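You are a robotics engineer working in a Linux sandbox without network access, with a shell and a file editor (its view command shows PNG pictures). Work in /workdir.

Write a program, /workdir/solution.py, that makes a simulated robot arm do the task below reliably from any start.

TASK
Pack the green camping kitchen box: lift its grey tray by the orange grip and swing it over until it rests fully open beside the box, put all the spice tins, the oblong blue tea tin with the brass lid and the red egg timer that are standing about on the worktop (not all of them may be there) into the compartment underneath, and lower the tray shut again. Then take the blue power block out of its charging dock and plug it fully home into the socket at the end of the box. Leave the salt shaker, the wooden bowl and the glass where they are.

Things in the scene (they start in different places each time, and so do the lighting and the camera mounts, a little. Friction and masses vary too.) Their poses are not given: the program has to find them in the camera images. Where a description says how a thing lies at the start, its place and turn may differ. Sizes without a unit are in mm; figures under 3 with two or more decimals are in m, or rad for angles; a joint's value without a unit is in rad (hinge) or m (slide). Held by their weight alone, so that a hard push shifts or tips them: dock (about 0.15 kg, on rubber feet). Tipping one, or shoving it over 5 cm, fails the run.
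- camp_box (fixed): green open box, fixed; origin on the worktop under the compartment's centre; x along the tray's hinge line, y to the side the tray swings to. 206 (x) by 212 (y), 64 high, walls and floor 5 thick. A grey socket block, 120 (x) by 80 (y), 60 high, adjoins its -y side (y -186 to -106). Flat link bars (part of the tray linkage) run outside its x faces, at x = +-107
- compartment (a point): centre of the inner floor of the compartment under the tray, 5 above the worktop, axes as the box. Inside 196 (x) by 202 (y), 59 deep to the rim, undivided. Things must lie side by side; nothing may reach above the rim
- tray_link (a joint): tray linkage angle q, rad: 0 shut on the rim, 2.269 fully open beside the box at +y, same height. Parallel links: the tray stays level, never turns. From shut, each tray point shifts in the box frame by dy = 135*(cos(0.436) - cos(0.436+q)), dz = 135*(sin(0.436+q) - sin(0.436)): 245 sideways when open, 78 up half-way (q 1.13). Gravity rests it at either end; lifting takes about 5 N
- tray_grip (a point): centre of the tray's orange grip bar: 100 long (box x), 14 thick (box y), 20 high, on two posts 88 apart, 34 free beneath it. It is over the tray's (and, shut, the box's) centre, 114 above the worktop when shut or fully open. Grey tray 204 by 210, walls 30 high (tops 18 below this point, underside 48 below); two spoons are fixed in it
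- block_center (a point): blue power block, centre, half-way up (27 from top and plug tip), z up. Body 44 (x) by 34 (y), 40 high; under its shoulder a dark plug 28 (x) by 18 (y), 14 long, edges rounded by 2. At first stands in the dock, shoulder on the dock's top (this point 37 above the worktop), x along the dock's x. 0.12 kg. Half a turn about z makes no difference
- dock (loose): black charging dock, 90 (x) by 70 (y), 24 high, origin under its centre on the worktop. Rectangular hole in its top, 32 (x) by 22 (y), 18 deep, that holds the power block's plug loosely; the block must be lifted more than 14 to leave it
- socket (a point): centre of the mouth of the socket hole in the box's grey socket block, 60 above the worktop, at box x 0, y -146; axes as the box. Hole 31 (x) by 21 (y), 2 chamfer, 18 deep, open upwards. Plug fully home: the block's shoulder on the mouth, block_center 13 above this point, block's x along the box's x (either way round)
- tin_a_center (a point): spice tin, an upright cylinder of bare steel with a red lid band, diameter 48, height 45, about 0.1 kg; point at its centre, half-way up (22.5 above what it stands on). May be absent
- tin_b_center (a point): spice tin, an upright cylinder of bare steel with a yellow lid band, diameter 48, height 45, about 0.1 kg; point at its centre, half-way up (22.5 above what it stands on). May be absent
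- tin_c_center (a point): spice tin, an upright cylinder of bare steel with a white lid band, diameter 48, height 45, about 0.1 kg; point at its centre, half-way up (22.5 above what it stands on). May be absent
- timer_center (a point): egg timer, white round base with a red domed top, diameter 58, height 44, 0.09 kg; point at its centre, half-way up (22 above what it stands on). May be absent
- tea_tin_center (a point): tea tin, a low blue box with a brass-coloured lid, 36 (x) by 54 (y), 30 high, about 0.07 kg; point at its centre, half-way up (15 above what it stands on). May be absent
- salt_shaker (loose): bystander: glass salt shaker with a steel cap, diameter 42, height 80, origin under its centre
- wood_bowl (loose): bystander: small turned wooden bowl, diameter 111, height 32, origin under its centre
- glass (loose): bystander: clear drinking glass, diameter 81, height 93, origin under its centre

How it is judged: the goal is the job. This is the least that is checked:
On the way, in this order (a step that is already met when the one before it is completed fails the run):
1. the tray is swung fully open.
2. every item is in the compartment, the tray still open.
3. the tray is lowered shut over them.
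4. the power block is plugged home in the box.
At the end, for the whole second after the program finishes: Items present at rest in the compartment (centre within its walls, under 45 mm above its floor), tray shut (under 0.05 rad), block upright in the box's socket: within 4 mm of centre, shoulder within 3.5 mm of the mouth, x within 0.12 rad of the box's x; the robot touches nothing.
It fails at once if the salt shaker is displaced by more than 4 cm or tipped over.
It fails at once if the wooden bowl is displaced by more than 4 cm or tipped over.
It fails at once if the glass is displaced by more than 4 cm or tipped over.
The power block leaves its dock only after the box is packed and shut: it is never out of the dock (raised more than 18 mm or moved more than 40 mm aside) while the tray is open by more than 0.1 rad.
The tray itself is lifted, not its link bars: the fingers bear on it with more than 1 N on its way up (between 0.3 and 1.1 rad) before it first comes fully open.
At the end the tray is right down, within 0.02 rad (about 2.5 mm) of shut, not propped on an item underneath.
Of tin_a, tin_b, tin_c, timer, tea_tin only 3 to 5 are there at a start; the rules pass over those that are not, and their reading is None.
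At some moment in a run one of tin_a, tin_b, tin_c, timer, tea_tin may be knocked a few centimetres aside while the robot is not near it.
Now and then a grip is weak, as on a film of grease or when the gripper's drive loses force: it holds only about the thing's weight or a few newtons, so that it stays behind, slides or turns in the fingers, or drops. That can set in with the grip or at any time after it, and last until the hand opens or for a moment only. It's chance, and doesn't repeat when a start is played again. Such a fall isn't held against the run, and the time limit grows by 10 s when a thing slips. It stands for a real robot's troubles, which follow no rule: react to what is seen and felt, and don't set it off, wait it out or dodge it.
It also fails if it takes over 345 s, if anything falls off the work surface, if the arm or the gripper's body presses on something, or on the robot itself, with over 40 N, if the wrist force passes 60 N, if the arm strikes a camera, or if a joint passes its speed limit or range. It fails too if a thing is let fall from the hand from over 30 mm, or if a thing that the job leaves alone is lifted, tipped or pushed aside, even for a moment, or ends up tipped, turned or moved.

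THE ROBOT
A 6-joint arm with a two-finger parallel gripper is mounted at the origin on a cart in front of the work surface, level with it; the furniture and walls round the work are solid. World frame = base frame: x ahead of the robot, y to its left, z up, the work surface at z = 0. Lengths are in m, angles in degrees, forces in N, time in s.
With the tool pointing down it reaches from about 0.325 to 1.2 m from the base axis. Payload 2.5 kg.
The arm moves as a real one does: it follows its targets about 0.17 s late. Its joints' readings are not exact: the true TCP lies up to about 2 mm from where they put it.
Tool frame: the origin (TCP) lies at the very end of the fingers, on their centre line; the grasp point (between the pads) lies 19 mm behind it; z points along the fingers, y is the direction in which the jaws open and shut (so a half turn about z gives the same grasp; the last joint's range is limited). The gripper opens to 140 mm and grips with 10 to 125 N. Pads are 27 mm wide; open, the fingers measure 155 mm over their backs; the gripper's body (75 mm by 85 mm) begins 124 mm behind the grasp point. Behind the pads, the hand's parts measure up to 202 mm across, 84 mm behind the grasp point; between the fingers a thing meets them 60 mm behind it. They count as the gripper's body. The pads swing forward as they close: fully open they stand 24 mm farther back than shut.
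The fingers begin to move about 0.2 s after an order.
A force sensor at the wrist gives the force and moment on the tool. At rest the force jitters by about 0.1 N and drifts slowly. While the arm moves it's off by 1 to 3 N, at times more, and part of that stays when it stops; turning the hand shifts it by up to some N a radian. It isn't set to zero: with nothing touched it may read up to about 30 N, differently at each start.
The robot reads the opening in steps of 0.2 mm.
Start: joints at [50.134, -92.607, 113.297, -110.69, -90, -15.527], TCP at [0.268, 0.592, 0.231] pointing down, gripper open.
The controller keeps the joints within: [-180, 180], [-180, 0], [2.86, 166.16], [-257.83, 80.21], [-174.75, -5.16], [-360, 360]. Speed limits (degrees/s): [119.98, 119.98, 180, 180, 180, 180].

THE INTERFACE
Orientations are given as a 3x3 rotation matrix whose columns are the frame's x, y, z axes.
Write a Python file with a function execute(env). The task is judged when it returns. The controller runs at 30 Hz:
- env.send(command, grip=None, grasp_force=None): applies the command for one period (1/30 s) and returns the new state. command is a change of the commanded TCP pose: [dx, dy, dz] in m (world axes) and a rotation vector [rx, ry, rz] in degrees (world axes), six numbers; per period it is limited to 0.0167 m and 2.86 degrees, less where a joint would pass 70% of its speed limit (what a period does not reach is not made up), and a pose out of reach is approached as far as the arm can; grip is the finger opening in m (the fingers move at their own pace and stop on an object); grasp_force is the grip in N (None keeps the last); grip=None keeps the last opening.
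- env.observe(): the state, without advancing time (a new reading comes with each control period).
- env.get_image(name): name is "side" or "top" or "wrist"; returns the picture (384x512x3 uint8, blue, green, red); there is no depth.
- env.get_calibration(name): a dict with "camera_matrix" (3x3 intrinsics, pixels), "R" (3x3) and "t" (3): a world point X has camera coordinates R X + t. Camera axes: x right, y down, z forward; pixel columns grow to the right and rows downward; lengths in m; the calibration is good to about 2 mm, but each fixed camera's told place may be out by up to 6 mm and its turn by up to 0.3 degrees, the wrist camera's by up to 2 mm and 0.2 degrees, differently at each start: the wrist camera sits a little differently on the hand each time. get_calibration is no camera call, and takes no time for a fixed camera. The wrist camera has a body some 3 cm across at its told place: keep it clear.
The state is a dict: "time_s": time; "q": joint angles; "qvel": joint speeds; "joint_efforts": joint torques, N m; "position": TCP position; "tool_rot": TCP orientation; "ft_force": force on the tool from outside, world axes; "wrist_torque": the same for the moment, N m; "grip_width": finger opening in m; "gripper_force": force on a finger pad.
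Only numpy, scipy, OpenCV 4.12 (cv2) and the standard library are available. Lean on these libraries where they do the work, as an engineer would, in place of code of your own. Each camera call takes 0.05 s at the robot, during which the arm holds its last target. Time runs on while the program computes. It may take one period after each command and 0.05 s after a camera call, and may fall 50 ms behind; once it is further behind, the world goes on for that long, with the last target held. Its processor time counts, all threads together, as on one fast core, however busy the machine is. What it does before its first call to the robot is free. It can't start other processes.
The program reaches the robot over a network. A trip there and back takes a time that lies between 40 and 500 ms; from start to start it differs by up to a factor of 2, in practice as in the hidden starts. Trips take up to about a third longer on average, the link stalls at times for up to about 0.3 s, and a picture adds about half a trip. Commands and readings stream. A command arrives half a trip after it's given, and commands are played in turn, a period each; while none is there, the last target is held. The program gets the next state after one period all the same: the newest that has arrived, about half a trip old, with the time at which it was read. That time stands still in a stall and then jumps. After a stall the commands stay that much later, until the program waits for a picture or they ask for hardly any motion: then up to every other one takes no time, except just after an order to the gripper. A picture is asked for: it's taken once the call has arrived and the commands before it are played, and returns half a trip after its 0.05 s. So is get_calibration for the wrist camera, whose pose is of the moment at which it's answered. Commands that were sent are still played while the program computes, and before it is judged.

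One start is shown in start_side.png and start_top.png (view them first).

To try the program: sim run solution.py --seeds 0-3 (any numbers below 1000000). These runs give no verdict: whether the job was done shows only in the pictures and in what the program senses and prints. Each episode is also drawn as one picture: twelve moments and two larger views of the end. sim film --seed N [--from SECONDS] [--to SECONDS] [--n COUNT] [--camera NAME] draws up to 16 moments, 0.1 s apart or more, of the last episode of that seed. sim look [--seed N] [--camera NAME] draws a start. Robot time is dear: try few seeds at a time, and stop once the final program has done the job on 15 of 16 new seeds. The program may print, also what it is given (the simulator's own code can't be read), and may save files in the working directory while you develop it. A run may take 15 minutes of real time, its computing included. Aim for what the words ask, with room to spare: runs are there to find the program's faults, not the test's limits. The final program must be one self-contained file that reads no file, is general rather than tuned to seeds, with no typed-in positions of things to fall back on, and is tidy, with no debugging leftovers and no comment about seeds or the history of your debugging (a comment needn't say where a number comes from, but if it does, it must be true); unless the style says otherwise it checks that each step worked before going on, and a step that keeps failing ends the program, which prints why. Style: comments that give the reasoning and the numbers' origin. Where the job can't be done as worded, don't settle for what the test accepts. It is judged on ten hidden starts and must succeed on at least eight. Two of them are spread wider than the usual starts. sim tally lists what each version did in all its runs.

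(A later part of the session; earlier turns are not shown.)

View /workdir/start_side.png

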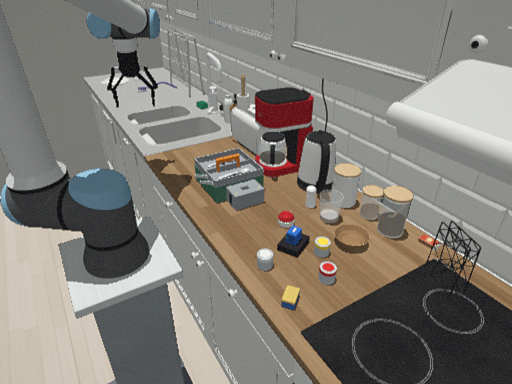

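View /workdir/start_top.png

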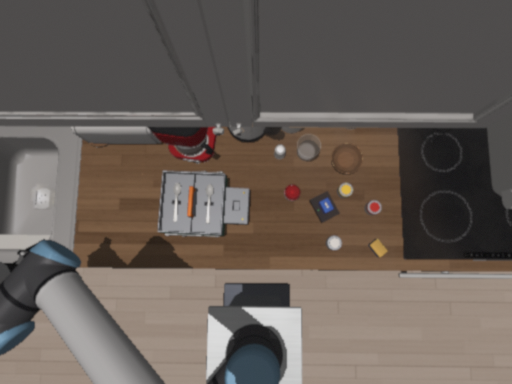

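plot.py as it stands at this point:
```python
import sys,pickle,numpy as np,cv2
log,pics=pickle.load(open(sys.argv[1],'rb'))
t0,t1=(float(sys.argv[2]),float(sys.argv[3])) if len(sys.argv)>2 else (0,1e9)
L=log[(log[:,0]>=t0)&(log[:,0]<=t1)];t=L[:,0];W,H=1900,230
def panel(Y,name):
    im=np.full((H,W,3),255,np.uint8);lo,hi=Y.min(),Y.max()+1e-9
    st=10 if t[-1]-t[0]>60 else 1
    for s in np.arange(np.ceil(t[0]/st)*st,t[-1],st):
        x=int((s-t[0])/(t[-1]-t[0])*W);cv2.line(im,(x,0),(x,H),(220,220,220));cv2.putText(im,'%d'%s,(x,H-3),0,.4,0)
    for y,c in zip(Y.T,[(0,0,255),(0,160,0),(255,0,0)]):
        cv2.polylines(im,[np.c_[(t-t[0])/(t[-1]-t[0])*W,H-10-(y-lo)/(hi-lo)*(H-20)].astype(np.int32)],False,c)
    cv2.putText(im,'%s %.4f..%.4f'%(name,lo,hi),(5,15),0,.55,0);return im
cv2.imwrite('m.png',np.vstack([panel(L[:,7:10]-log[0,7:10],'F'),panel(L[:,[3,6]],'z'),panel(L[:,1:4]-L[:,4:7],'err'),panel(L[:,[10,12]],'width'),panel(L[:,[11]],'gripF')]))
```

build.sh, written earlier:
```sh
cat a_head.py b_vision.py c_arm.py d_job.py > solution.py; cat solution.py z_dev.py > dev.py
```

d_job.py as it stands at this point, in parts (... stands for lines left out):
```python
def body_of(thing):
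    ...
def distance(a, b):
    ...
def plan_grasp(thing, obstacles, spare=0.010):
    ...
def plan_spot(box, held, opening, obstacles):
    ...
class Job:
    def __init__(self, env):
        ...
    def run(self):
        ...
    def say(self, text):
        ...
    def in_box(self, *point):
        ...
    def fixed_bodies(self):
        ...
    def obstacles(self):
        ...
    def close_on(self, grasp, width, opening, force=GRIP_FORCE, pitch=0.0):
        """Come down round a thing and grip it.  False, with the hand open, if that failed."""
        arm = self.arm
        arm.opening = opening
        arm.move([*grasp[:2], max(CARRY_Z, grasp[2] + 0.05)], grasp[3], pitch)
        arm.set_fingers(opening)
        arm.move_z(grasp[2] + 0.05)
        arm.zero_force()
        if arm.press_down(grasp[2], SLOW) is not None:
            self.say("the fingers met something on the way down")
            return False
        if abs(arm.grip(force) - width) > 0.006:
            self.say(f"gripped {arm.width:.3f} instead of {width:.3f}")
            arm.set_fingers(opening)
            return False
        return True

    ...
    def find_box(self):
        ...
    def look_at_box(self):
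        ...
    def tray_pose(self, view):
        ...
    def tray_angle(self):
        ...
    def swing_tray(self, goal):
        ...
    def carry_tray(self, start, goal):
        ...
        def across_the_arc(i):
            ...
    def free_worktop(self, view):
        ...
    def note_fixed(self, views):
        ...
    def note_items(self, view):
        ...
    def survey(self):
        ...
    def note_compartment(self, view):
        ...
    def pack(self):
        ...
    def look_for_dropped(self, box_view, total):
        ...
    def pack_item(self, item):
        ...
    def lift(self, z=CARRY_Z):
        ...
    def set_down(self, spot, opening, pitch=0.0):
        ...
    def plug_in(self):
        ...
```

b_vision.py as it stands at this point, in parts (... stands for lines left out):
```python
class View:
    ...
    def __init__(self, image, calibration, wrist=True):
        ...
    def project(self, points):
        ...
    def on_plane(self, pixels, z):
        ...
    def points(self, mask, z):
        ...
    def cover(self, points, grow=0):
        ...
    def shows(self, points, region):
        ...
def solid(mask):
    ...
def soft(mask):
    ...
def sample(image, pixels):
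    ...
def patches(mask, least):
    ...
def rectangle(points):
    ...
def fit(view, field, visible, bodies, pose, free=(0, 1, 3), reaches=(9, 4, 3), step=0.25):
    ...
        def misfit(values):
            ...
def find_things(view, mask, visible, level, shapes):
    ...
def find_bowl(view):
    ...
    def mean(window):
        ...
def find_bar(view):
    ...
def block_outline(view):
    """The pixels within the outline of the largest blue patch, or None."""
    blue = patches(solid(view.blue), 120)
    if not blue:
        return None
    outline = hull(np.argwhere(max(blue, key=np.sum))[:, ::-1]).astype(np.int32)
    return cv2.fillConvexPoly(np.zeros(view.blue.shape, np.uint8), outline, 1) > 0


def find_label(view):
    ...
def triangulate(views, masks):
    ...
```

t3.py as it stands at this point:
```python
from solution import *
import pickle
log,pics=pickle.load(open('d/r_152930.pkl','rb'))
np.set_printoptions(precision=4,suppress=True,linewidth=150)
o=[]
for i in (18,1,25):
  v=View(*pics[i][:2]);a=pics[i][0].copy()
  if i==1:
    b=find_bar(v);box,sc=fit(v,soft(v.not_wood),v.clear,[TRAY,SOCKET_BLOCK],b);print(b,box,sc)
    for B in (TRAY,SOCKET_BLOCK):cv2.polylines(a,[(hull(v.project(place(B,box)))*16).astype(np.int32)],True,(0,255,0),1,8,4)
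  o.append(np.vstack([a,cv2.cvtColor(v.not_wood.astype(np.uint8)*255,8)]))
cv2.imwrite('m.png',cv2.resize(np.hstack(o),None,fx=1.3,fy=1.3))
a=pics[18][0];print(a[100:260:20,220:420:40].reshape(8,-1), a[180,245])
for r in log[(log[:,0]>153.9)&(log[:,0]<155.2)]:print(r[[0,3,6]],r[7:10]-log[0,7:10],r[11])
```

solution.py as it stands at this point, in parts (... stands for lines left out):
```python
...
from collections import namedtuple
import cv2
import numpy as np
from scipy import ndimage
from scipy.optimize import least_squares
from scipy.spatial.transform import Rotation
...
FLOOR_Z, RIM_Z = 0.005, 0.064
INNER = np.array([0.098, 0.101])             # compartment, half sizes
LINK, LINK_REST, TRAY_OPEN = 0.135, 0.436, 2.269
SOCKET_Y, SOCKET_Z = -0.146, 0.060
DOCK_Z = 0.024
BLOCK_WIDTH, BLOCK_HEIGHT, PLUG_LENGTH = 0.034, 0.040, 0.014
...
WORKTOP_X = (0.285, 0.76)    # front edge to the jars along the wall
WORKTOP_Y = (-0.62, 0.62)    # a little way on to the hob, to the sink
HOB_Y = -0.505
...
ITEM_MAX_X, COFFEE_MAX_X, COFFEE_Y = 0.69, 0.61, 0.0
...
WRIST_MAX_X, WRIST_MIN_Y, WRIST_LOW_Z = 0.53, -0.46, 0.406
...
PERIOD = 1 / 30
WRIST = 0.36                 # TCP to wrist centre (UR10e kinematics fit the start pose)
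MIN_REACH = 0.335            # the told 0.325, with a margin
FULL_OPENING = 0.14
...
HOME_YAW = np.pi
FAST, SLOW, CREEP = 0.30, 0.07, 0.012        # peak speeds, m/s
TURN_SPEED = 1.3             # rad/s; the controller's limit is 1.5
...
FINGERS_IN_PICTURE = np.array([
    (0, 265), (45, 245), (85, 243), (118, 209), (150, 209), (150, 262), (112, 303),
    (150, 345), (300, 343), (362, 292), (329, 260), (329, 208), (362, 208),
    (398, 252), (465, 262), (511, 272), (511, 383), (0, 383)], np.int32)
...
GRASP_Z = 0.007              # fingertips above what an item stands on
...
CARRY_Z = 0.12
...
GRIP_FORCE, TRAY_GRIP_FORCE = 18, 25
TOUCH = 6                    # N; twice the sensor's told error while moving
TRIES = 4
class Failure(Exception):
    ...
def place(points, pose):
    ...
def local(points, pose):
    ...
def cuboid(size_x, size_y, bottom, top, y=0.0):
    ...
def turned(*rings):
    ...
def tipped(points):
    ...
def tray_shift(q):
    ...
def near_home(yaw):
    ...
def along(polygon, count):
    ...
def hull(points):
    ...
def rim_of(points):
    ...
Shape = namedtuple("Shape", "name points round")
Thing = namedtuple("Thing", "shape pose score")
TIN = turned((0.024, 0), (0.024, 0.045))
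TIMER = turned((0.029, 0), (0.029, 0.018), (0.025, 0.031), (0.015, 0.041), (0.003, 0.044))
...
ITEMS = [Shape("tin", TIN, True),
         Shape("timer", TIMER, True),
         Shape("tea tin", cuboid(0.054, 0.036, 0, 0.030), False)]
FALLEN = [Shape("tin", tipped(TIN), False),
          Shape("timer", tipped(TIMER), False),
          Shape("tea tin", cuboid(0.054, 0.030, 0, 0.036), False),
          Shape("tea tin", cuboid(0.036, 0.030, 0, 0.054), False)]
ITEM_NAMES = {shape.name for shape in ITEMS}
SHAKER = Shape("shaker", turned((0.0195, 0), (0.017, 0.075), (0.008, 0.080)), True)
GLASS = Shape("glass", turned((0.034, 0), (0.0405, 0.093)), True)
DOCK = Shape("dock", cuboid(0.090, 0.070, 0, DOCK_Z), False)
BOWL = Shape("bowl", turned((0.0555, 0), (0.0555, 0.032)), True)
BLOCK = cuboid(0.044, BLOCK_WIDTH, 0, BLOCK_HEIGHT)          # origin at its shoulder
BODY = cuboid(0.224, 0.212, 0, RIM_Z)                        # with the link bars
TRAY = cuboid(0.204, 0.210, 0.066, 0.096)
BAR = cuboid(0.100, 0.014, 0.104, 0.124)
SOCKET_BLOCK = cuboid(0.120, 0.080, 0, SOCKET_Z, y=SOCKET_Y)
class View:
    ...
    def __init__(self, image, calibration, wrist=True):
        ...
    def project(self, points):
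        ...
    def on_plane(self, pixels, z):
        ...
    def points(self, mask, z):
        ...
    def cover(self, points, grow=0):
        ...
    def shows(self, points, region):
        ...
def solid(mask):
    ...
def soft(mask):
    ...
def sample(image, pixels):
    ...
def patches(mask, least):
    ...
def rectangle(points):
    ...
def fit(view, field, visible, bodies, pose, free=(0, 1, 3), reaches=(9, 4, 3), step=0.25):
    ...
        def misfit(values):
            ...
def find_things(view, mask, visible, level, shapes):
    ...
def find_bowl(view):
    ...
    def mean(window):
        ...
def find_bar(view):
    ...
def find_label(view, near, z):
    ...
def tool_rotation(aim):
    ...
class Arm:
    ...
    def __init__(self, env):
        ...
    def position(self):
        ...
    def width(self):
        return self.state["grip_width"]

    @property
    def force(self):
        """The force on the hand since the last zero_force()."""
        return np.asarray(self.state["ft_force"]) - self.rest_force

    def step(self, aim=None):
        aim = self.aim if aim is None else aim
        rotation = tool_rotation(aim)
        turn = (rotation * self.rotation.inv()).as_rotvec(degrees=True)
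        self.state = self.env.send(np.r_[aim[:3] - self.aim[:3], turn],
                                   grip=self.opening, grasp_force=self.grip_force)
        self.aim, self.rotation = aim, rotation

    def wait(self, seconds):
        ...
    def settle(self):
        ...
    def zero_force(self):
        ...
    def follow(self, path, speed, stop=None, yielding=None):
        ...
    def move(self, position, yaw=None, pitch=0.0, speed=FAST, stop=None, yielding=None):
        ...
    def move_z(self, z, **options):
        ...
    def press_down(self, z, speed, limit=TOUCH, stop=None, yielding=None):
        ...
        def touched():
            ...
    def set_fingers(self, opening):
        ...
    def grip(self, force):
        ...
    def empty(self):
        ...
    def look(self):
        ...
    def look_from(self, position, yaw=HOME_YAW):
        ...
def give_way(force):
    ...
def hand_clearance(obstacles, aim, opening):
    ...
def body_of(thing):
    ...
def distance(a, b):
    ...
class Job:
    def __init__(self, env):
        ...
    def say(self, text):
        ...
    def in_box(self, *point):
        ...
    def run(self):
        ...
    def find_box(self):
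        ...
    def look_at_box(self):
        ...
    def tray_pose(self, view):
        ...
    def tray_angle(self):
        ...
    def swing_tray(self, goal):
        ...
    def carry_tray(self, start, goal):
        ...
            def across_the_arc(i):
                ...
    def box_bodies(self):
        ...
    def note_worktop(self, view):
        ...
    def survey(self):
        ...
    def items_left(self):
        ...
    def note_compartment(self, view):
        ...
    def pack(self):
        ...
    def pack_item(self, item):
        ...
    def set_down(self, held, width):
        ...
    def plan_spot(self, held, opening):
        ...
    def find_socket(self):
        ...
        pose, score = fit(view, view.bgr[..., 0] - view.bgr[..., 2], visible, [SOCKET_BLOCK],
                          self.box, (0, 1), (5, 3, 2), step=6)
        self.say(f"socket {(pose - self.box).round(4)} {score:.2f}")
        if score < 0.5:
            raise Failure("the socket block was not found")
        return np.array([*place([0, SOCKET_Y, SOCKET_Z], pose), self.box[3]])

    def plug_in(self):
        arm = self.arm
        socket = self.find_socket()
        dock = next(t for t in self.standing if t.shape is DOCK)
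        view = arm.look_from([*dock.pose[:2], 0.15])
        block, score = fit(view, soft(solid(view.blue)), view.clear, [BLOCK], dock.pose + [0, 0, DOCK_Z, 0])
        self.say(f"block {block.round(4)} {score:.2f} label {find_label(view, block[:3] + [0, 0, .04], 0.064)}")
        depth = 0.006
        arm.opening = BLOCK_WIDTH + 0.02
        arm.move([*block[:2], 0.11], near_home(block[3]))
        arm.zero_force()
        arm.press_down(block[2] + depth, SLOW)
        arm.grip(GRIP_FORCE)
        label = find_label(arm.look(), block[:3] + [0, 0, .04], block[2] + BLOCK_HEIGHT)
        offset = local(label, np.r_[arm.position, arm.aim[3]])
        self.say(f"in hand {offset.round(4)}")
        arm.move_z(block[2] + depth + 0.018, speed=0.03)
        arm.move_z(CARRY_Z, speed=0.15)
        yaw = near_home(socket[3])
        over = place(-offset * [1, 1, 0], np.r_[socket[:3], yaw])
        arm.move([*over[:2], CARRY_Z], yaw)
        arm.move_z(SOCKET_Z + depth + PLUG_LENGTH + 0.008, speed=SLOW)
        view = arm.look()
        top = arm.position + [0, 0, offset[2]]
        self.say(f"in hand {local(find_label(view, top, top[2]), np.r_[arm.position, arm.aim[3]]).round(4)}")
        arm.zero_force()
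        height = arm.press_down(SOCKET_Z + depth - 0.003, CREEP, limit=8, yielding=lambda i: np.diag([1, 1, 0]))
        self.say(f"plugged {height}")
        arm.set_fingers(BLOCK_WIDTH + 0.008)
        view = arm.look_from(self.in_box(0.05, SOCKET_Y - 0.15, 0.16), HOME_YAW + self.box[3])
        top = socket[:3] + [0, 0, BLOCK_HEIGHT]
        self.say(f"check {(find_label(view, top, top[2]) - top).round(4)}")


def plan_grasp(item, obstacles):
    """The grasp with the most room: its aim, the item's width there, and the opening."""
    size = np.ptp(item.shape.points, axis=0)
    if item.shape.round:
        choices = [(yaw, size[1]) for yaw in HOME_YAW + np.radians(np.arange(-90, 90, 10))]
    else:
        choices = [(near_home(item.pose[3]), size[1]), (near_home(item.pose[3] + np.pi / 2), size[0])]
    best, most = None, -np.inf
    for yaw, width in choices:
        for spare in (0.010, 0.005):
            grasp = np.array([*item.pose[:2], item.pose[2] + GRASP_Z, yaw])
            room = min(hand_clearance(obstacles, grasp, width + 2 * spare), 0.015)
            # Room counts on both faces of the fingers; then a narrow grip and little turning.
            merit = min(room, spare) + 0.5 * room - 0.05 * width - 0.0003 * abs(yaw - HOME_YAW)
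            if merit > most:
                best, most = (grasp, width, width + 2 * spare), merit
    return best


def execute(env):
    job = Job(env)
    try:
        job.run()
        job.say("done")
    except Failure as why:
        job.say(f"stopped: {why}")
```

```bash
cd /workdir; python3 - <<'E'
d=open('d_job.py').read()
i=d.index("    def plug_in(self):")
d=d[:i]+'''    def plug_in(self):
        socket = self.find_socket()
        near = self.fixed["dock"].pose if "dock" in self.fixed else socket
        for attempt in range(2 * TRIES + 1):
            block, plug = self.find_block(near)
            upright = plug[2] < 0
            # Short of home the plug would be on the mouth, 0.014 higher, or wedged askew.
            if (upright and block.pose[2] == SOCKET_Z and distance(block.pose, socket) < 0.003
                    and abs(np.sin(block.pose[3] - socket[3])) < 0.1):
                self.say(f"the power block is home {(block.pose - socket).round(4)}")
                return
            if attempt < 2 * TRIES:
                if upright:
                    self.take_to_socket(block, socket)
                else:
                    self.stand_up(block, plug)
                near = self.arm.position
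        raise Failure("the power block could not be plugged in")

    def find_socket(self):
        """The socket's pose, from close by and with the hand turned as it is when plugging.

        The camera's own error is then the same for the socket as for the block in
        the hand, and cancels.
        """
        for forward in (0.05, 0.08, 0.02):
            view = self.arm.look_from(self.in_box(forward, SOCKET_Y, 0.15), HOME_YAW + self.box[3])
            visible = view.clear & ~view.cover(place(np.vstack([BODY, TRAY]), self.box), grow=5)
            # Blue minus red mixes evenly at an edge, so grey against wood is placed without bias.
            pose, score = fit(view, view.bgr[..., 0] - view.bgr[..., 2], visible, [SOCKET_BLOCK],
                              self.box, (0, 1), (6, 3, 2), step=6)
            self.say(f"socket {(pose - self.box).round(4)} {score:.2f}")
            if score > 0.6:
                return np.array([*place([0, SOCKET_Y, SOCKET_Z], pose), self.box[3]])
        raise Failure("the socket block was not found")

    def views_of_block(self, near):
        """Two views of the whole block, 0.14 apart so that they give its height."""
        further = [[WRIST_MAX_X - 0.01, y, 0.36] for y in (*SURVEY_Y, self.box[1])]
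        near = np.array(near[:2])
        for _ in range(2 * TRIES):
            x = min(near[0] + 0.02, COFFEE_MAX_X if near[1] > COFFEE_Y - 0.07 else ITEM_MAX_X)
            views = [self.arm.look_from([x, near[1] + side, 0.19]) for side in (0.07, -0.07)]
            places = [view.points(mask, 0.05).mean(axis=0)[:2]
                      for view in views if (mask := block_outline(view)) is not None]
            if len(places) == 2 and distance(np.mean(places, axis=0), near) < 0.025:
                return views
            while not places and further:
                view = self.arm.look_from(further.pop(0))
                if (mask := block_outline(view)) is not None:
                    places = [view.points(mask, 0.05).mean(axis=0)[:2]]
            if not places:
                break
            near = np.mean(places, axis=0)
        raise Failure("the power block is nowhere to be seen")

    def find_block(self, near):
        """The block's body, however it lies, and the direction in which its plug points."""
        views = self.views_of_block(near)
        outlines = [block_outline(view) for view in views]
        labels = [find_label(view) for view in views]
        centre = triangulate(views, outlines)
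        upright = all(label is not None for label in labels)
        if upright:
            top = triangulate(views, labels)
            upright = distance(top, centre) < 0.008      # otherwise the label is on a side
        yaw = rectangle(views[0].points(outlines[0], centre[2]))[3]

        def fitted(shape, turn):
            bottom = top[2] - BLOCK_HEIGHT if upright else centre[2] - shape.points[:, 2].max() / 2
            # The heights of what it can rest on are known better than its own is measured.
            levels = np.array([0, DOCK_Z, SOCKET_Z])
            if upright:
                levels = np.r_[levels[1:], levels + PLUG_LENGTH]
            level = levels[np.argmin(np.abs(levels - bottom))]
            self.say(f"bottom {bottom:.4f}")
            pose = [*centre[:2], level if abs(level - bottom) < 0.005 else bottom, yaw + turn]
            poses, scores = zip(*(fit(view, soft(outline), view.clear, [shape.points], pose)
                                  for view, outline in zip(views, outlines)))
            return Thing(shape, np.mean(poses, axis=0), np.mean(scores))

        block = max((fitted(shape, turn) for shape in BLOCK_SHAPES[:1 if upright else 3]
                     for turn in (0, np.pi / 2)), key=lambda thing: thing.score)
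        plug = np.array([0, 0, -1.0]) if upright else plug_direction(views, outlines, block)
        self.say(f"block {block.pose.round(4)} {np.ptp(block.shape.points, axis=0)} {block.score:.2f} plug {plug.round(2)}")
        return block, plug

    def grasp_block(self, block, yaw):
        """Grip the block from above and lift it clear.  Returns the grasp, or None."""
        grasp = np.array([*block.pose[:2], block.pose[2] + GRASP_Z, near_home(yaw)])
        width = np.ptp(local(body_of(block), grasp)[:, 1])
        obstacles = self.obstacles()
        for spare in (0.010, 0.005):
            if hand_clearance(obstacles, grasp, width + 2 * spare) > 0.002:
                return grasp if self.close_on(grasp, width, width + 2 * spare) else None
        raise Failure("the power block lies where the fingers cannot get round it")

    def take_to_socket(self, block, socket):
        arm = self.arm
        if self.grasp_block(block, block.pose[3]) is None:
            return
        # While the block still rests on something its height is known, so one
        # picture shows exactly where in the hand it is.
        view = arm.look()
        label = find_label(view)
        if label is None:
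            arm.set_fingers(arm.width + 0.010)
            return
        in_hand = arm.to_hand(view.points(label, block.pose[2] + BLOCK_HEIGHT).mean(axis=0))
        self.say(f"in hand {in_hand.round(4)}")
        arm.move_z(arm.aim[2] + PLUG_LENGTH, speed=SLOW / 2)
        yaw = near_home(socket[3])
        over = socket[:3] - tool_rotation(np.array([0, 0, 0, yaw, 0])).apply(in_hand)
        if not (self.lift(max(CARRY_Z, block.pose[2] + 0.05))
                and arm.move([*over[:2], arm.aim[2]], yaw, stop=arm.empty)):
            self.say("the power block slipped from the fingers")
            return
        # Plug and chamfer take up about 0.004 of error; the other tries cover as much again.
        for shift in [(0, 0), (0.003, 0), (-0.003, 0), (0, 0.003), (0, -0.003)]:
            if shift != (0, 0):
                arm.move_z(arm.aim[2] + 0.004, speed=SLOW / 4)
            gap = self.shoulder_gap(in_hand)
            if gap is None:
                break
            home = arm.aim[2] - gap
            aim = place([*shift, 0], np.r_[over, socket[3]])
            arm.move_z(home + PLUG_LENGTH + 0.004, speed=SLOW, stop=arm.empty)
            arm.move([*aim[:2], arm.aim[2]], speed=SLOW / 4)
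            self.feel_home(home)
            gap = self.shoulder_gap(in_hand)
            self.say(f"gap {gap} tcp {arm.position[2] - home:.4f}")
            if gap is None or gap < 0.005:
                break
            self.say("the plug caught on the socket's mouth")
        if arm.empty():
            self.say("the power block slipped from the fingers")
        else:
            arm.set_fingers(arm.width + 0.010)

    def shoulder_gap(self, in_hand):
        """How far the held block's shoulder is above the socket's mouth; None if it is lost.

        If the block has slid, it did so along the fingers: the label is then
        where its ray passes nearest to that line.
        """
        view = self.arm.look()
        label = find_label(view)
        if self.arm.empty() or label is None:
            return None
        eye = self.arm.to_hand(view.eye)
        ray = self.arm.to_hand(view.points(label, SOCKET_Z).mean(axis=0)) - eye
        depth = eye[2] + ray[2] * (in_hand[0] - eye[0]) / ray[0]
        self.say(f"slid {depth - in_hand[2]:.4f}")
        return self.arm.position[2] - depth - BLOCK_HEIGHT - SOCKET_Z

    def feel_home(self, home):
        """Push the plug in until something stops it, creeping where mouth or shoulder may touch."""
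        arm = self.arm
        arm.zero_force()
        for z, speed in ((home + PLUG_LENGTH - 0.004, CREEP), (home + 0.003, 3 * CREEP), (home - 0.004, CREEP)):
            if arm.empty() or arm.press_down(z, speed, stop=arm.empty,
                                             yielding=lambda _: np.diag([1, 1, 0])) is not None:
                return

    def stand_up(self, block, plug):
        """One step towards standing a fallen block on its plug.

        It is first laid in the open with its plug towards the hob.  There the hand
        takes it leaning 45 degrees one way and sets it down leaning 45 the other.
        Both times the wrist is on the box's side, well away from cabinets and hood.
        """
        arm = self.arm
        obstacles = np.vstack([rim_of(body) for body in self.fixed_bodies()])
        spot = max(((x, y) for x in (0.38, 0.42, 0.46) for y in np.arange(-0.46, -0.27, 0.03)),
                   key=lambda p: np.linalg.norm(obstacles[:, :2] - p, axis=1).min())
        heading = np.arctan2(plug[1], plug[0]) if plug[2] == 0 else block.pose[3]
        askew = (heading + np.pi / 2 + np.pi) % (2 * np.pi) - np.pi
        if plug[2] > 0:
            askew = near_home(askew) - HOME_YAW
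        if distance(block.pose, np.array(spot)) > 0.03 or abs(askew) > 0.3:
            self.say("the power block has fallen over: moving it into the open")
            grasp = self.grasp_block(block, heading)
            if grasp is not None and self.lift(max(CARRY_Z, block.pose[2] + 0.05)):
                # The last joint's range ends at a yaw of about 290 degrees here.
                yaw = (grasp[3] - askew + 1.4) % (2 * np.pi) - 1.4
                height = GRASP_Z + 0.001 + PLUG_LENGTH * 0
                self.set_down(np.array([*spot, height, yaw]), arm.width + 0.012)
            return
        self.say("the power block has fallen over: turning it")
        # The fingertips go just past its centre, which keeps their corners off the worktop.
        centre = body_of(block).mean(axis=0)
        grasp = np.array([centre[0], centre[1] - 0.002, centre[2] - 0.002, np.pi / 2 + askew])
        width = np.ptp(local(body_of(block), grasp)[:, 1])
        if self.close_on(grasp, width, width + 0.02, pitch=np.pi / 4) and self.lift():
            height = 0.022 if plug[2] > 0 else PLUG_LENGTH + BLOCK_HEIGHT / 2
            self.set_down(np.array([*spot, height - 0.001, 1.5 * np.pi]), width + 0.02, -np.pi / 4)


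def listed(things):
    return ", ".join(f"{t.shape.name} at {t.pose[:2].round(3)} {t.score:.2f}" for t in things) or "nothing"


def execute(env):
    job = Job(env)
    try:
        job.run()
        job.say("done")
    except Failure as why:
        job.say(f"stopped: {why}")
'''
d=d.replace('''                height = GRASP_Z + 0.001 + PLUG_LENGTH * 0
                self.set_down(np.array([*spot, height, yaw]), arm.width + 0.012)''','''                self.set_down(np.array([*spot, GRASP_Z, yaw]), arm.width + 0.012)''')
d=d.replace("- width) > 0.006:\n            self.say(f\"gripped","- width) > 0.007:\n            self.say(f\"gripped")
open('d_job.py','w').write(d)

b=open('b_vision.py').read()
b=b.replace("blue = patches(solid(view.blue), 120)","blue = patches(solid(view.blue & view.worktop), 120)")
b+='''
def plug_direction(views, outlines, block):
    """Which way a fallen block's plug points: to the side where something sticks out, or up."""
    size = np.ptp(block.shape.points, axis=0)
    on_top = place(cuboid(0.024, 0.014, size[2], size[2]), block.pose)
    evidence = [(0.9 * np.mean([np.mean(~view.blue[view.cover(on_top)]) for view in views]), [0, 0, 1.0])]
    for side in range(4):
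        yaw = block.pose[3] + side * np.pi / 2
        beside = cuboid(0.010, 0.014, size[2] / 2, size[2] / 2 + 0.008) + [0.028, 0, 0]
        beside = place(beside, np.r_[block.pose[:3], yaw])
        pixels = np.concatenate([view.not_wood[view.cover(beside) & ~outline]
                                 for view, outline in zip(views, outlines)])
        # Off the wood every side looks alike, and only the block's proportions tell.
        evidence.append((pixels.sum() / (len(pixels) + 1) + 0.1 * np.isclose(size[side % 2], BLOCK_HEIGHT),
                         [np.cos(yaw), np.sin(yaw), 0]))
    return np.array(max(evidence)[1])


def clear_of_links(view, box):
    """The picture without the link bars, which spoil the tray's outline."""
    return view.clear & ~np.any([view.cover(place(bar, box), grow=3) for bar in LINK_BARS], axis=0)


def as_obstacle(view, mask, height):
    """Unrecognised pixels as points of an obstacle, taken to be this tall."""
    return view.points(mask, height / 2)[::7] + [0, 0, height / 2]

'''
open('b_vision.py','w').write(b)
c=open('c_arm.py').read()
c=c.replace('''    def step(self''','''    def to_hand(self, point):
        """A world point in the hand's frame."""
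        return (point - self.position) @ np.asarray(self.state["tool_rot"])

    def step(self''')
open('c_arm.py','w').write(c)
a=open('a_head.py').read()
a=a.replace("TRIES = 4","SURVEY_Y = (-0.08, -0.34)    # together the views from here show all between box and hob\nTRIES = 4")
open('a_head.py','w').write(a)
E
sh build.sh; cat > t4.py <<'E'
from solution import *
import pickle
np.set_printoptions(precision=4,suppress=True,linewidth=150)
log,pics=pickle.load(open('d/r_152930.pkl','rb'))
for i in (1,2,22):
  v=View(*pics[i][:2]);b=find_bar(v);print(fit(v,soft(v.not_wood),clear_of_links(v,b),[TRAY,SOCKET_BLOCK],b))
for i in (24,25,26,27):
  v=View(*pics[i][:2]);print(find_label(v).sum(), block_outline(v).sum())
E
python3 t4.py; python3 -m pyflakes solution.py; time sim run dev.py --seeds 11,13,3
```

```text
(array([ 0.4542,  0.2219,  0.    , -0.0771]), np.float64(0.5820592564553169))
(array([ 0.4536,  0.2219,  0.    , -0.0719]), np.float64(0.6057390123667198))
(array([ 0.4553,  0.2217,  0.    , -0.0867]), np.float64(0.5919195622027686))
126 1582
279 3744
278 3741
173 2324
seed 11: ran (34.34 s, 0.67 s of it while the program computed)
  peaks (forces smoothed over 0.04 s; joint_speed as a share of its limit): {'wrist_N': 27.59, 'joint_speed': 0.6}
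  printed:
       3.5 s  box at [0.466 0.217], turned -6.7 deg 0.57
       8.9 s  the tray met resistance
      11.9 s  tray at -0.000 rad
      15.8 s  the tray met resistance
      19.0 s  tray at 0.000 rad
      22.8 s  the tray met resistance
      25.9 s  tray at -0.000 rad
      29.8 s  the tray met resistance
      32.9 s  tray at 0.000 rad
      32.9 s  stopped: the tray would not open
    d/r_232392.pkl
seed 13: ran (163.32 s, 4.0 s of it while the program computed)
  peaks (forces smoothed over 0.04 s; joint_speed as a share of its limit): {'wrist_N': 26.2, 'joint_speed': 0.55}
  printed:
       3.7 s  box at [0.495 0.154], turned -3.6 deg 0.59
      20.1 s  tray at 2.269 rad
      25.4 s  to keep clear of: dock at [ 0.453 -0.208] 0.99, shaker at [ 0.631 -0.075] 0.93, glass at [ 0.709 -0.177] 0.87, bowl at [ 0.701 -0.368] 0.04
      25.4 s  on the worktop: timer at [ 0.569 -0.376] 0.93, tin at [ 0.464 -0.457] 0.96, tin at [ 0.415 -0.376] 0.98, tin at [ 0.471 -0.321] 0.98, tea tin at [ 0.462 -0.099] 0.95
      29.4 s  grasp tea tin [ 0.463 -0.099  0.007  3.937] 0.036 0.056 0.96 clear 0.034
      41.1 s  touch None
      45.0 s  in the box: tea tin at [0.553 0.21 ] 0.93 rest 0
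      48.4 s  grasp tin [ 0.471 -0.322  0.007  3.142] 0.048 0.068 0.98 clear 0.021
      59.9 s  touch None
      63.5 s  in the box: tin at [0.491 0.219] 0.86, tea tin at [0.552 0.209] 0.86 rest 0
      67.2 s  grasp timer [ 0.568 -0.377  0.007  3.142] 0.058 0.078 0.83 clear 0.064
      78.7 s  touch None
      82.5 s  in the box: timer at [0.55  0.137] 0.93, tin at [0.491 0.219] 0.85, tea tin at [0.552 0.21 ] 0.85 rest 0
      86.0 s  grasp tin [ 0.414 -0.376  0.007  3.142] 0.048 0.068 0.97 clear 0.029
      97.6 s  touch None
     101.5 s  in the box: timer at [0.55  0.137] 0.93, tin at [0.437 0.196] 0.97, tin at [0.491 0.219] 0.85, tea tin at [0.552 0.209] 0.86 rest 0
     105.0 s  grasp tin [ 0.463 -0.458  0.007  3.142] 0.048 0.068 0.95 clear 0.159
     116.8 s  touch None
     120.6 s  in the box: timer at [0.55  0.137] 0.91, tin at [0.437 0.196] 0.97, tin at [0.491 0.219] 0.85, tin at [0.482 0.145] 0.97, tea tin at [0.553 0.209] 0.86 rest 0
     125.8 s  on the worktop: nothing
     132.5 s  the tray met resistance
     136.5 s  tray at 2.269 rad
     141.0 s  the tray met resistance
     144.9 s  tray at 2.269 rad
     149.4 s  the tray met resistance
     153.3 s  tray at 2.269 rad
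     157.9 s  the tray met resistance
     161.8 s  tray at 2.269 rad
     161.8 s  stopped: the tray would not shut
    d/r_168291.pkl
seed 3: ran (131.81 s, 3.73 s of it while the program computed)
  peaks (forces smoothed over 0.04 s; joint_speed as a share of its limit): {'wrist_N': 10.97, 'joint_speed': 0.6}
  printed:
       3.5 s  box at [0.436 0.213], turned 0.4 deg 0.58
      19.5 s  tray at 2.269 rad
      24.3 s  to keep clear of: dock at [ 0.503 -0.166] 0.96, shaker at [ 0.649 -0.055] 0.93, glass at [ 0.699 -0.195] 0.95, bowl at [ 0.689 -0.348] 0.04
      24.3 s  on the worktop: timer at [ 0.454 -0.064] 0.93, tin at [ 0.596 -0.236] 0.99, tea tin at [ 0.474 -0.298] 0.84
      28.3 s  grasp timer [ 0.455 -0.065  0.007  3.142] 0.058 0.078 0.82 clear 0.015
      38.8 s  touch None
      42.4 s  in the box: timer at [0.492 0.259] 0.92 rest 0
      45.5 s  grasp tin [ 0.595 -0.237  0.007  3.142] 0.048 0.068 0.93 clear 0.036
      56.8 s  touch None
      60.2 s  in the box: timer at [0.492 0.259] 0.84, tin at [0.429 0.266] 0.87 rest 0
      63.3 s  grasp tea tin [ 0.452 -0.23   0.007  4.61 ] 0.054 0.074 0.91 clear 0.020
      75.4 s  touch None
      78.9 s  in the box: timer at [0.492 0.259] 0.84, tin at [0.429 0.266] 0.87, tea tin at [0.372 0.261] 0.99 rest 0
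      83.8 s  on the worktop: nothing
     100.9 s  tray at 0.000 rad
     103.0 s  socket [-0.0004 -0.0009  0.      0.    ] 0.97
     106.9 s  bottom 0.0243
     106.9 s  bottom 0.0243
     106.9 s  block [ 0.5034 -0.1667  0.024   3.0804] [0.044 0.034 0.04 ] 0.85 plug [ 0.  0. -1.]
     111.8 s  in hand [ 0.0011  0.0002 -0.0329]
     116.5 s  slid -0.0002
     125.4 s  slid -0.0002
     125.4 s  gap -9.494739145694125e-05 tcp -0.0003
     130.4 s  bottom 0.0599
     130.4 s  bottom 0.0599
     130.4 s  block [0.4369 0.0663 0.06   3.0963] [0.044 0.034 0.04 ] 0.71 plug [ 0.  0. -1.]
     130.4 s  the power block is home [8.00e-04 0.00e+00 0.00e+00 3.09e+00]
     130.4 s  done
    d/r_158325.pkl
seed 3 drawn, picture: /workdir/pics/film_10_3.png
seed 11 drawn, picture: /workdir/pics/film_10_11.png
seed 13 drawn, picture: /workdir/pics/film_10_13.png
3 run

real	6m2.405s
user	0m0.045s
sys	0m0.018s
```

```bash
cd /workdir; python3 plot.py d/r_168291.pkl 127 136; mv m.png m2.png; python3 plot.py d/r_232392.pkl 5 11; python3 - <<'E'
import pickle,numpy as np
np.set_printoptions(precision=4,suppress=True,linewidth=170)
log,p=pickle.load(open('/workdir/d/r_232392.pkl','rb'))
for r in log[(log[:,0]>7.6)&(log[:,0]<9.3)][::2]:print(r[:7],(r[7:10]-log[0,7:10]).round(1),r[10:13])
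E
```

View /workdir/m2.png

```text
[7.6333 0.4662 0.2169 0.101  0.4662 0.2169 0.1147] [0.2 0.9 0.4] [0.0451 0.     0.045 ]
[7.6917 0.4662 0.2169 0.101  0.4662 0.2169 0.1113] [0.5 1.1 0.6] [0.0451 0.     0.045 ]
[7.7583 0.4662 0.2169 0.101  0.4662 0.2169 0.1077] [0.5 0.4 0.5] [0.0451 0.     0.045 ]
[7.8333 0.4662 0.2169 0.101  0.4662 0.2169 0.1045] [0.9 0.8 0.1] [0.0451 0.     0.045 ]
[7.8917 0.4662 0.2169 0.101  0.4661 0.2169 0.1029] [ 0.2  0.5 -0.4] [0.0451 0.     0.045 ]
[7.9667 0.4662 0.2169 0.101  0.4661 0.2169 0.1018] [0.6 1.  0.1] [0.0451 0.     0.045 ]
[8.0333 0.4662 0.2169 0.101  0.4661 0.2169 0.1013] [ 0.4  0.5 -0. ] [0.0451 0.     0.045 ]
[8.1    0.4662 0.2169 0.101  0.4662 0.2169 0.1012] [0.6 0.6 0.2] [0.0451 0.     0.    ]
[8.1667 0.4662 0.2169 0.101  0.4662 0.2169 0.101 ] [0.8 0.6 0.2] [0.0451 0.     0.    ]
[8.2333 0.4662 0.2169 0.101  0.4662 0.2169 0.101 ] [0.6 0.6 0.2] [0.0451 0.     0.    ]
[8.3    0.4662 0.2169 0.101  0.4662 0.2169 0.101 ] [0.6 0.6 0.2] [0.0451 0.     0.    ]
[8.3583 0.4662 0.2169 0.101  0.4662 0.2169 0.101 ] [0.6 0.6 0.3] [0.0451 0.     0.    ]
[8.4333 0.4662 0.2169 0.101  0.4662 0.2169 0.101 ] [0.7 0.5 0.2] [0.0392 0.     0.    ]
[8.5    0.4662 0.2169 0.101  0.4662 0.2169 0.101 ] [0.7 0.6 0.2] [0.0227 0.     0.    ]
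[8.5667 0.4662 0.2169 0.101  0.4662 0.2156 0.101 ] [ -7.8 -28.4  12.3] [ 0.0137 14.5342  0.    ]
[8.625  0.4662 0.2169 0.101  0.4661 0.2154 0.101 ] [ -7.1 -23.7  10.9] [ 0.0135 14.4987  0.    ]
[8.7    0.4662 0.2169 0.101  0.4662 0.2154 0.101 ] [ -7.  -23.4  10.8] [ 0.0135 14.4891  0.    ]
[8.7583 0.4662 0.2169 0.101  0.4661 0.2153 0.101 ] [ -7.  -23.4  10.7] [ 0.0135 14.4907  0.    ]
[8.825  0.4662 0.2169 0.101  0.4661 0.2153 0.101 ] [ -7.  -23.3  10.8] [ 0.0135 14.4929  0.    ]
[8.8917 0.4662 0.2168 0.101  0.4661 0.2154 0.101 ] [ -7.1 -23.3  10.7] [ 0.0135 14.4955  0.045 ]
[8.9667 0.4662 0.2168 0.101  0.4662 0.2153 0.101 ] [ -7.  -23.2  10.7] [ 0.0135 14.4991  0.045 ]
[9.0333 0.4662 0.2168 0.101  0.4662 0.2153 0.101 ] [ -7.  -23.3  10.7] [ 0.0135 14.4987  0.045 ]
[9.1    0.4662 0.2168 0.101  0.4662 0.2153 0.101 ] [ -6.8 -23.2  10.4] [ 0.0135 14.4887  0.045 ]
[9.1667 0.4662 0.2168 0.101  0.4661 0.2153 0.101 ] [ -6.4 -23.    9.9] [ 0.0135 14.4919  0.045 ]
[9.2333 0.4662 0.2168 0.101  0.4661 0.2153 0.101 ] [ -6.1 -23.    9.5] [ 0.0135 14.4986  0.045 ]
```

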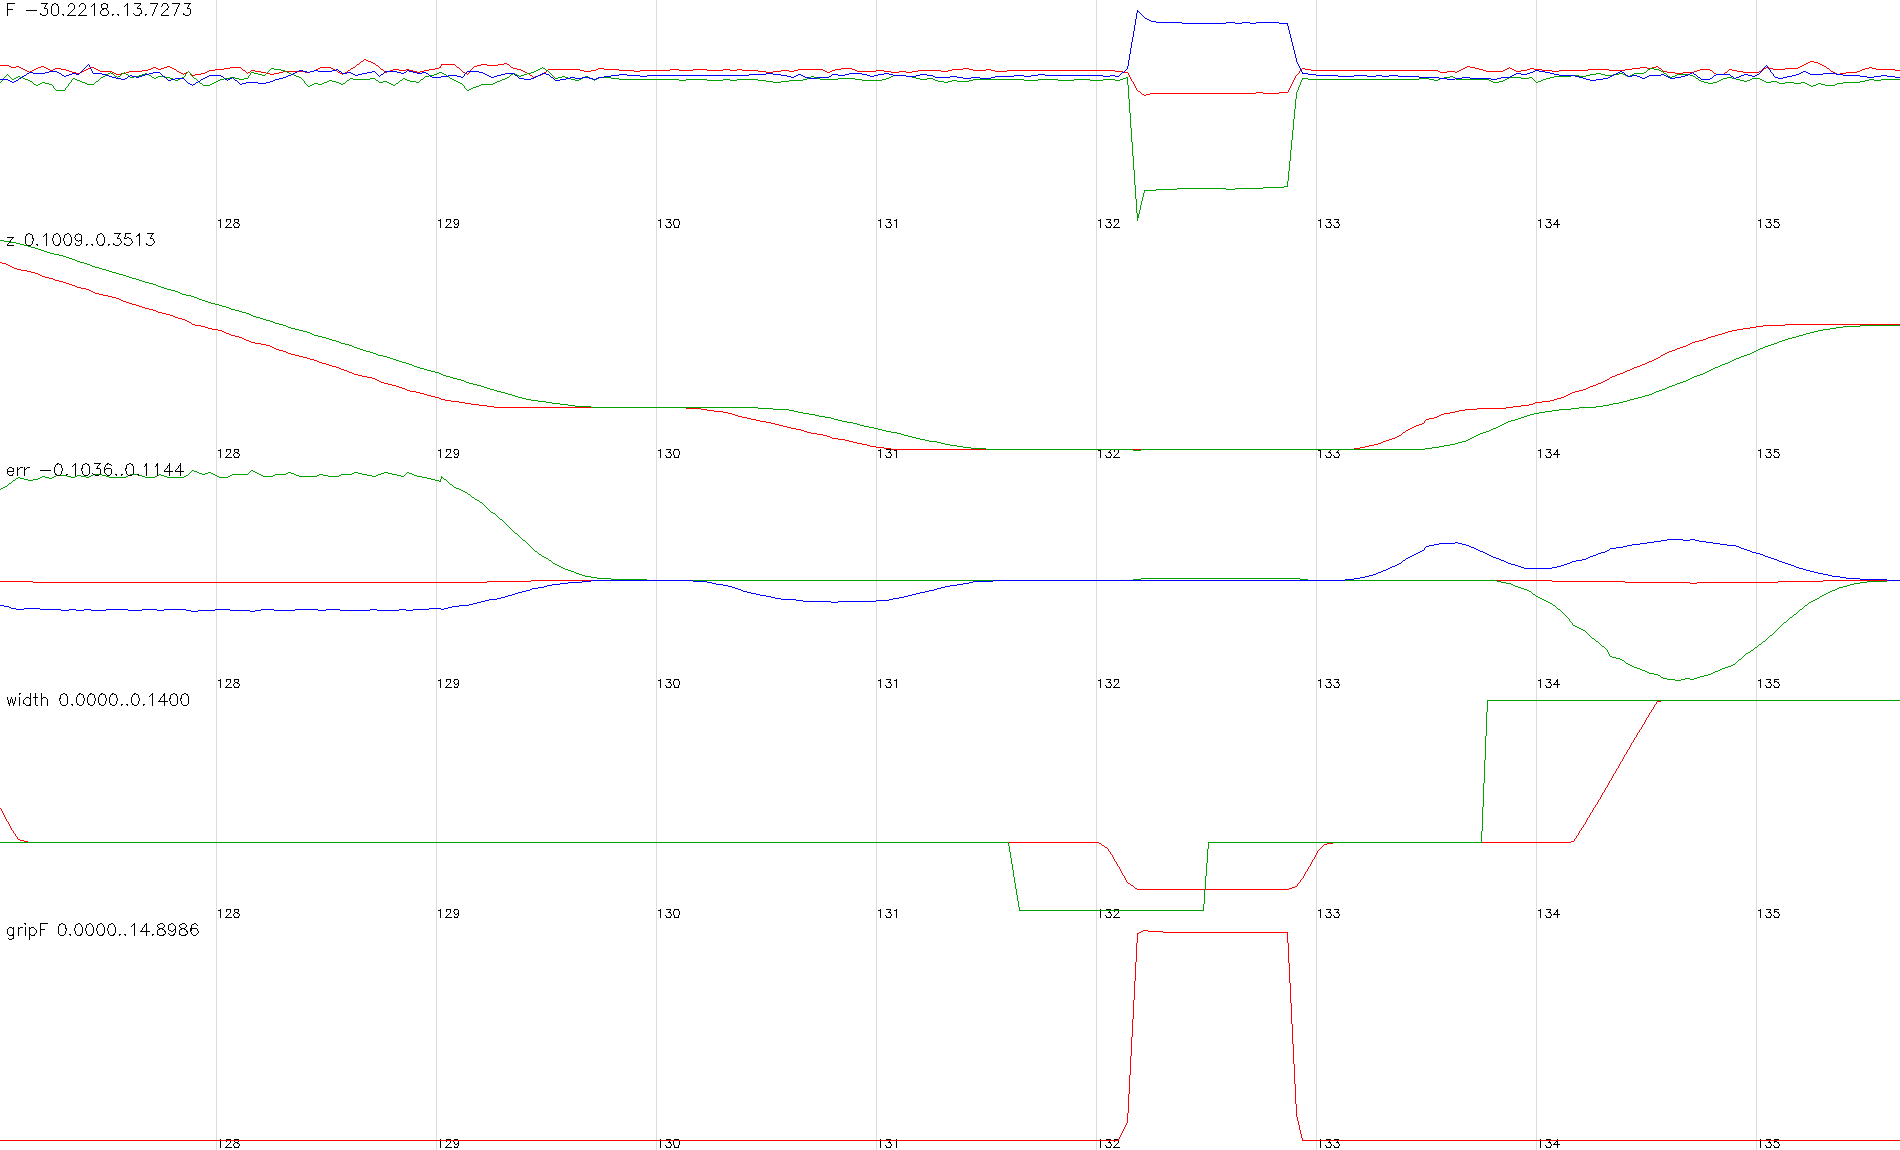

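```bash
cd /workdir; cat > t4.py <<'E'
from solution import *
import pickle
np.set_printoptions(precision=4,suppress=True,linewidth=150)
for f,ii in [('152930',(1,2,22)),('232392',(1,2,3,4)),('168291',(1,2)),('158325',(1,2))]:
 log,pics=pickle.load(open(f'd/r_{f}.pkl','rb'));print(f)
 for i in ii:
  v=View(*pics[i][:2]);b=find_bar(v);vis=clear_of_links(v,b);p,s=fit(v,soft(v.not_wood),vis,[TRAY,SOCKET_BLOCK],b)
  F=v.bgr[...,0]-v.bgr[...,2]
  p2,s2=fit(v,F,vis,[TRAY,SOCKET_BLOCK],p,reaches=(3,2,2),step=6)
  print(p,round(s,2),p2,round(s2,2),fit(v,F,vis,[TRAY[4:]],p,(0,1,2),(4,2,2),step=6)[0])
E
python3 t4.py
```

```text
152930
[ 0.4542  0.2219  0.     -0.0771] 0.58 [ 0.4543  0.222   0.     -0.0787] 0.63 [ 0.4545  0.2221  0.     -0.0771]
[ 0.4536  0.2219  0.     -0.0719] 0.61 [ 0.4542  0.222   0.     -0.0775] 0.63 [ 0.4545  0.2221  0.0003 -0.0719]
[ 0.4553  0.2217  0.     -0.0867] 0.59 [ 0.4548  0.2219  0.     -0.0829] 0.61 [ 0.4545  0.222   0.0002 -0.0867]
232392
[ 0.4662  0.2169  0.     -0.1166] 0.57 [ 0.4662  0.2169  0.     -0.1166] 0.56 [ 0.4659  0.2168 -0.0022 -0.1166]
[ 0.4661  0.2172  0.     -0.1182] 0.56 [ 0.4661  0.2172  0.     -0.1182] 0.57 [ 0.4659  0.2169 -0.0018 -0.1182]
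[ 0.4661  0.2171  0.     -0.1179] 0.57 [ 0.4661  0.2171  0.     -0.1179] 0.58 [ 0.4659  0.2168 -0.0018 -0.1179]
[ 0.466   0.2171  0.     -0.1176] 0.57 [ 0.466   0.2171  0.     -0.1176] 0.58 [ 0.4659  0.2168 -0.0018 -0.1176]
168291
[ 0.4947  0.1536  0.     -0.0629] 0.59 [ 0.4947  0.1536  0.     -0.0629] 0.63 [ 0.4948  0.1537 -0.0006 -0.0629]
[ 0.4942  0.1538  0.     -0.0582] 0.61 [ 0.4943  0.1539  0.     -0.0581] 0.63 [ 0.4948  0.1538 -0.0004 -0.0582]
158325
[0.4356 0.2132 0.     0.0063] 0.58 [0.4357 0.2132 0.     0.007 ] 0.61 [ 0.4353  0.2132 -0.0004  0.0063]
[0.4354 0.2132 0.     0.0087] 0.59 [0.4354 0.2133 0.     0.0094] 0.63 [ 0.4352  0.2133 -0.0001  0.0087]
```

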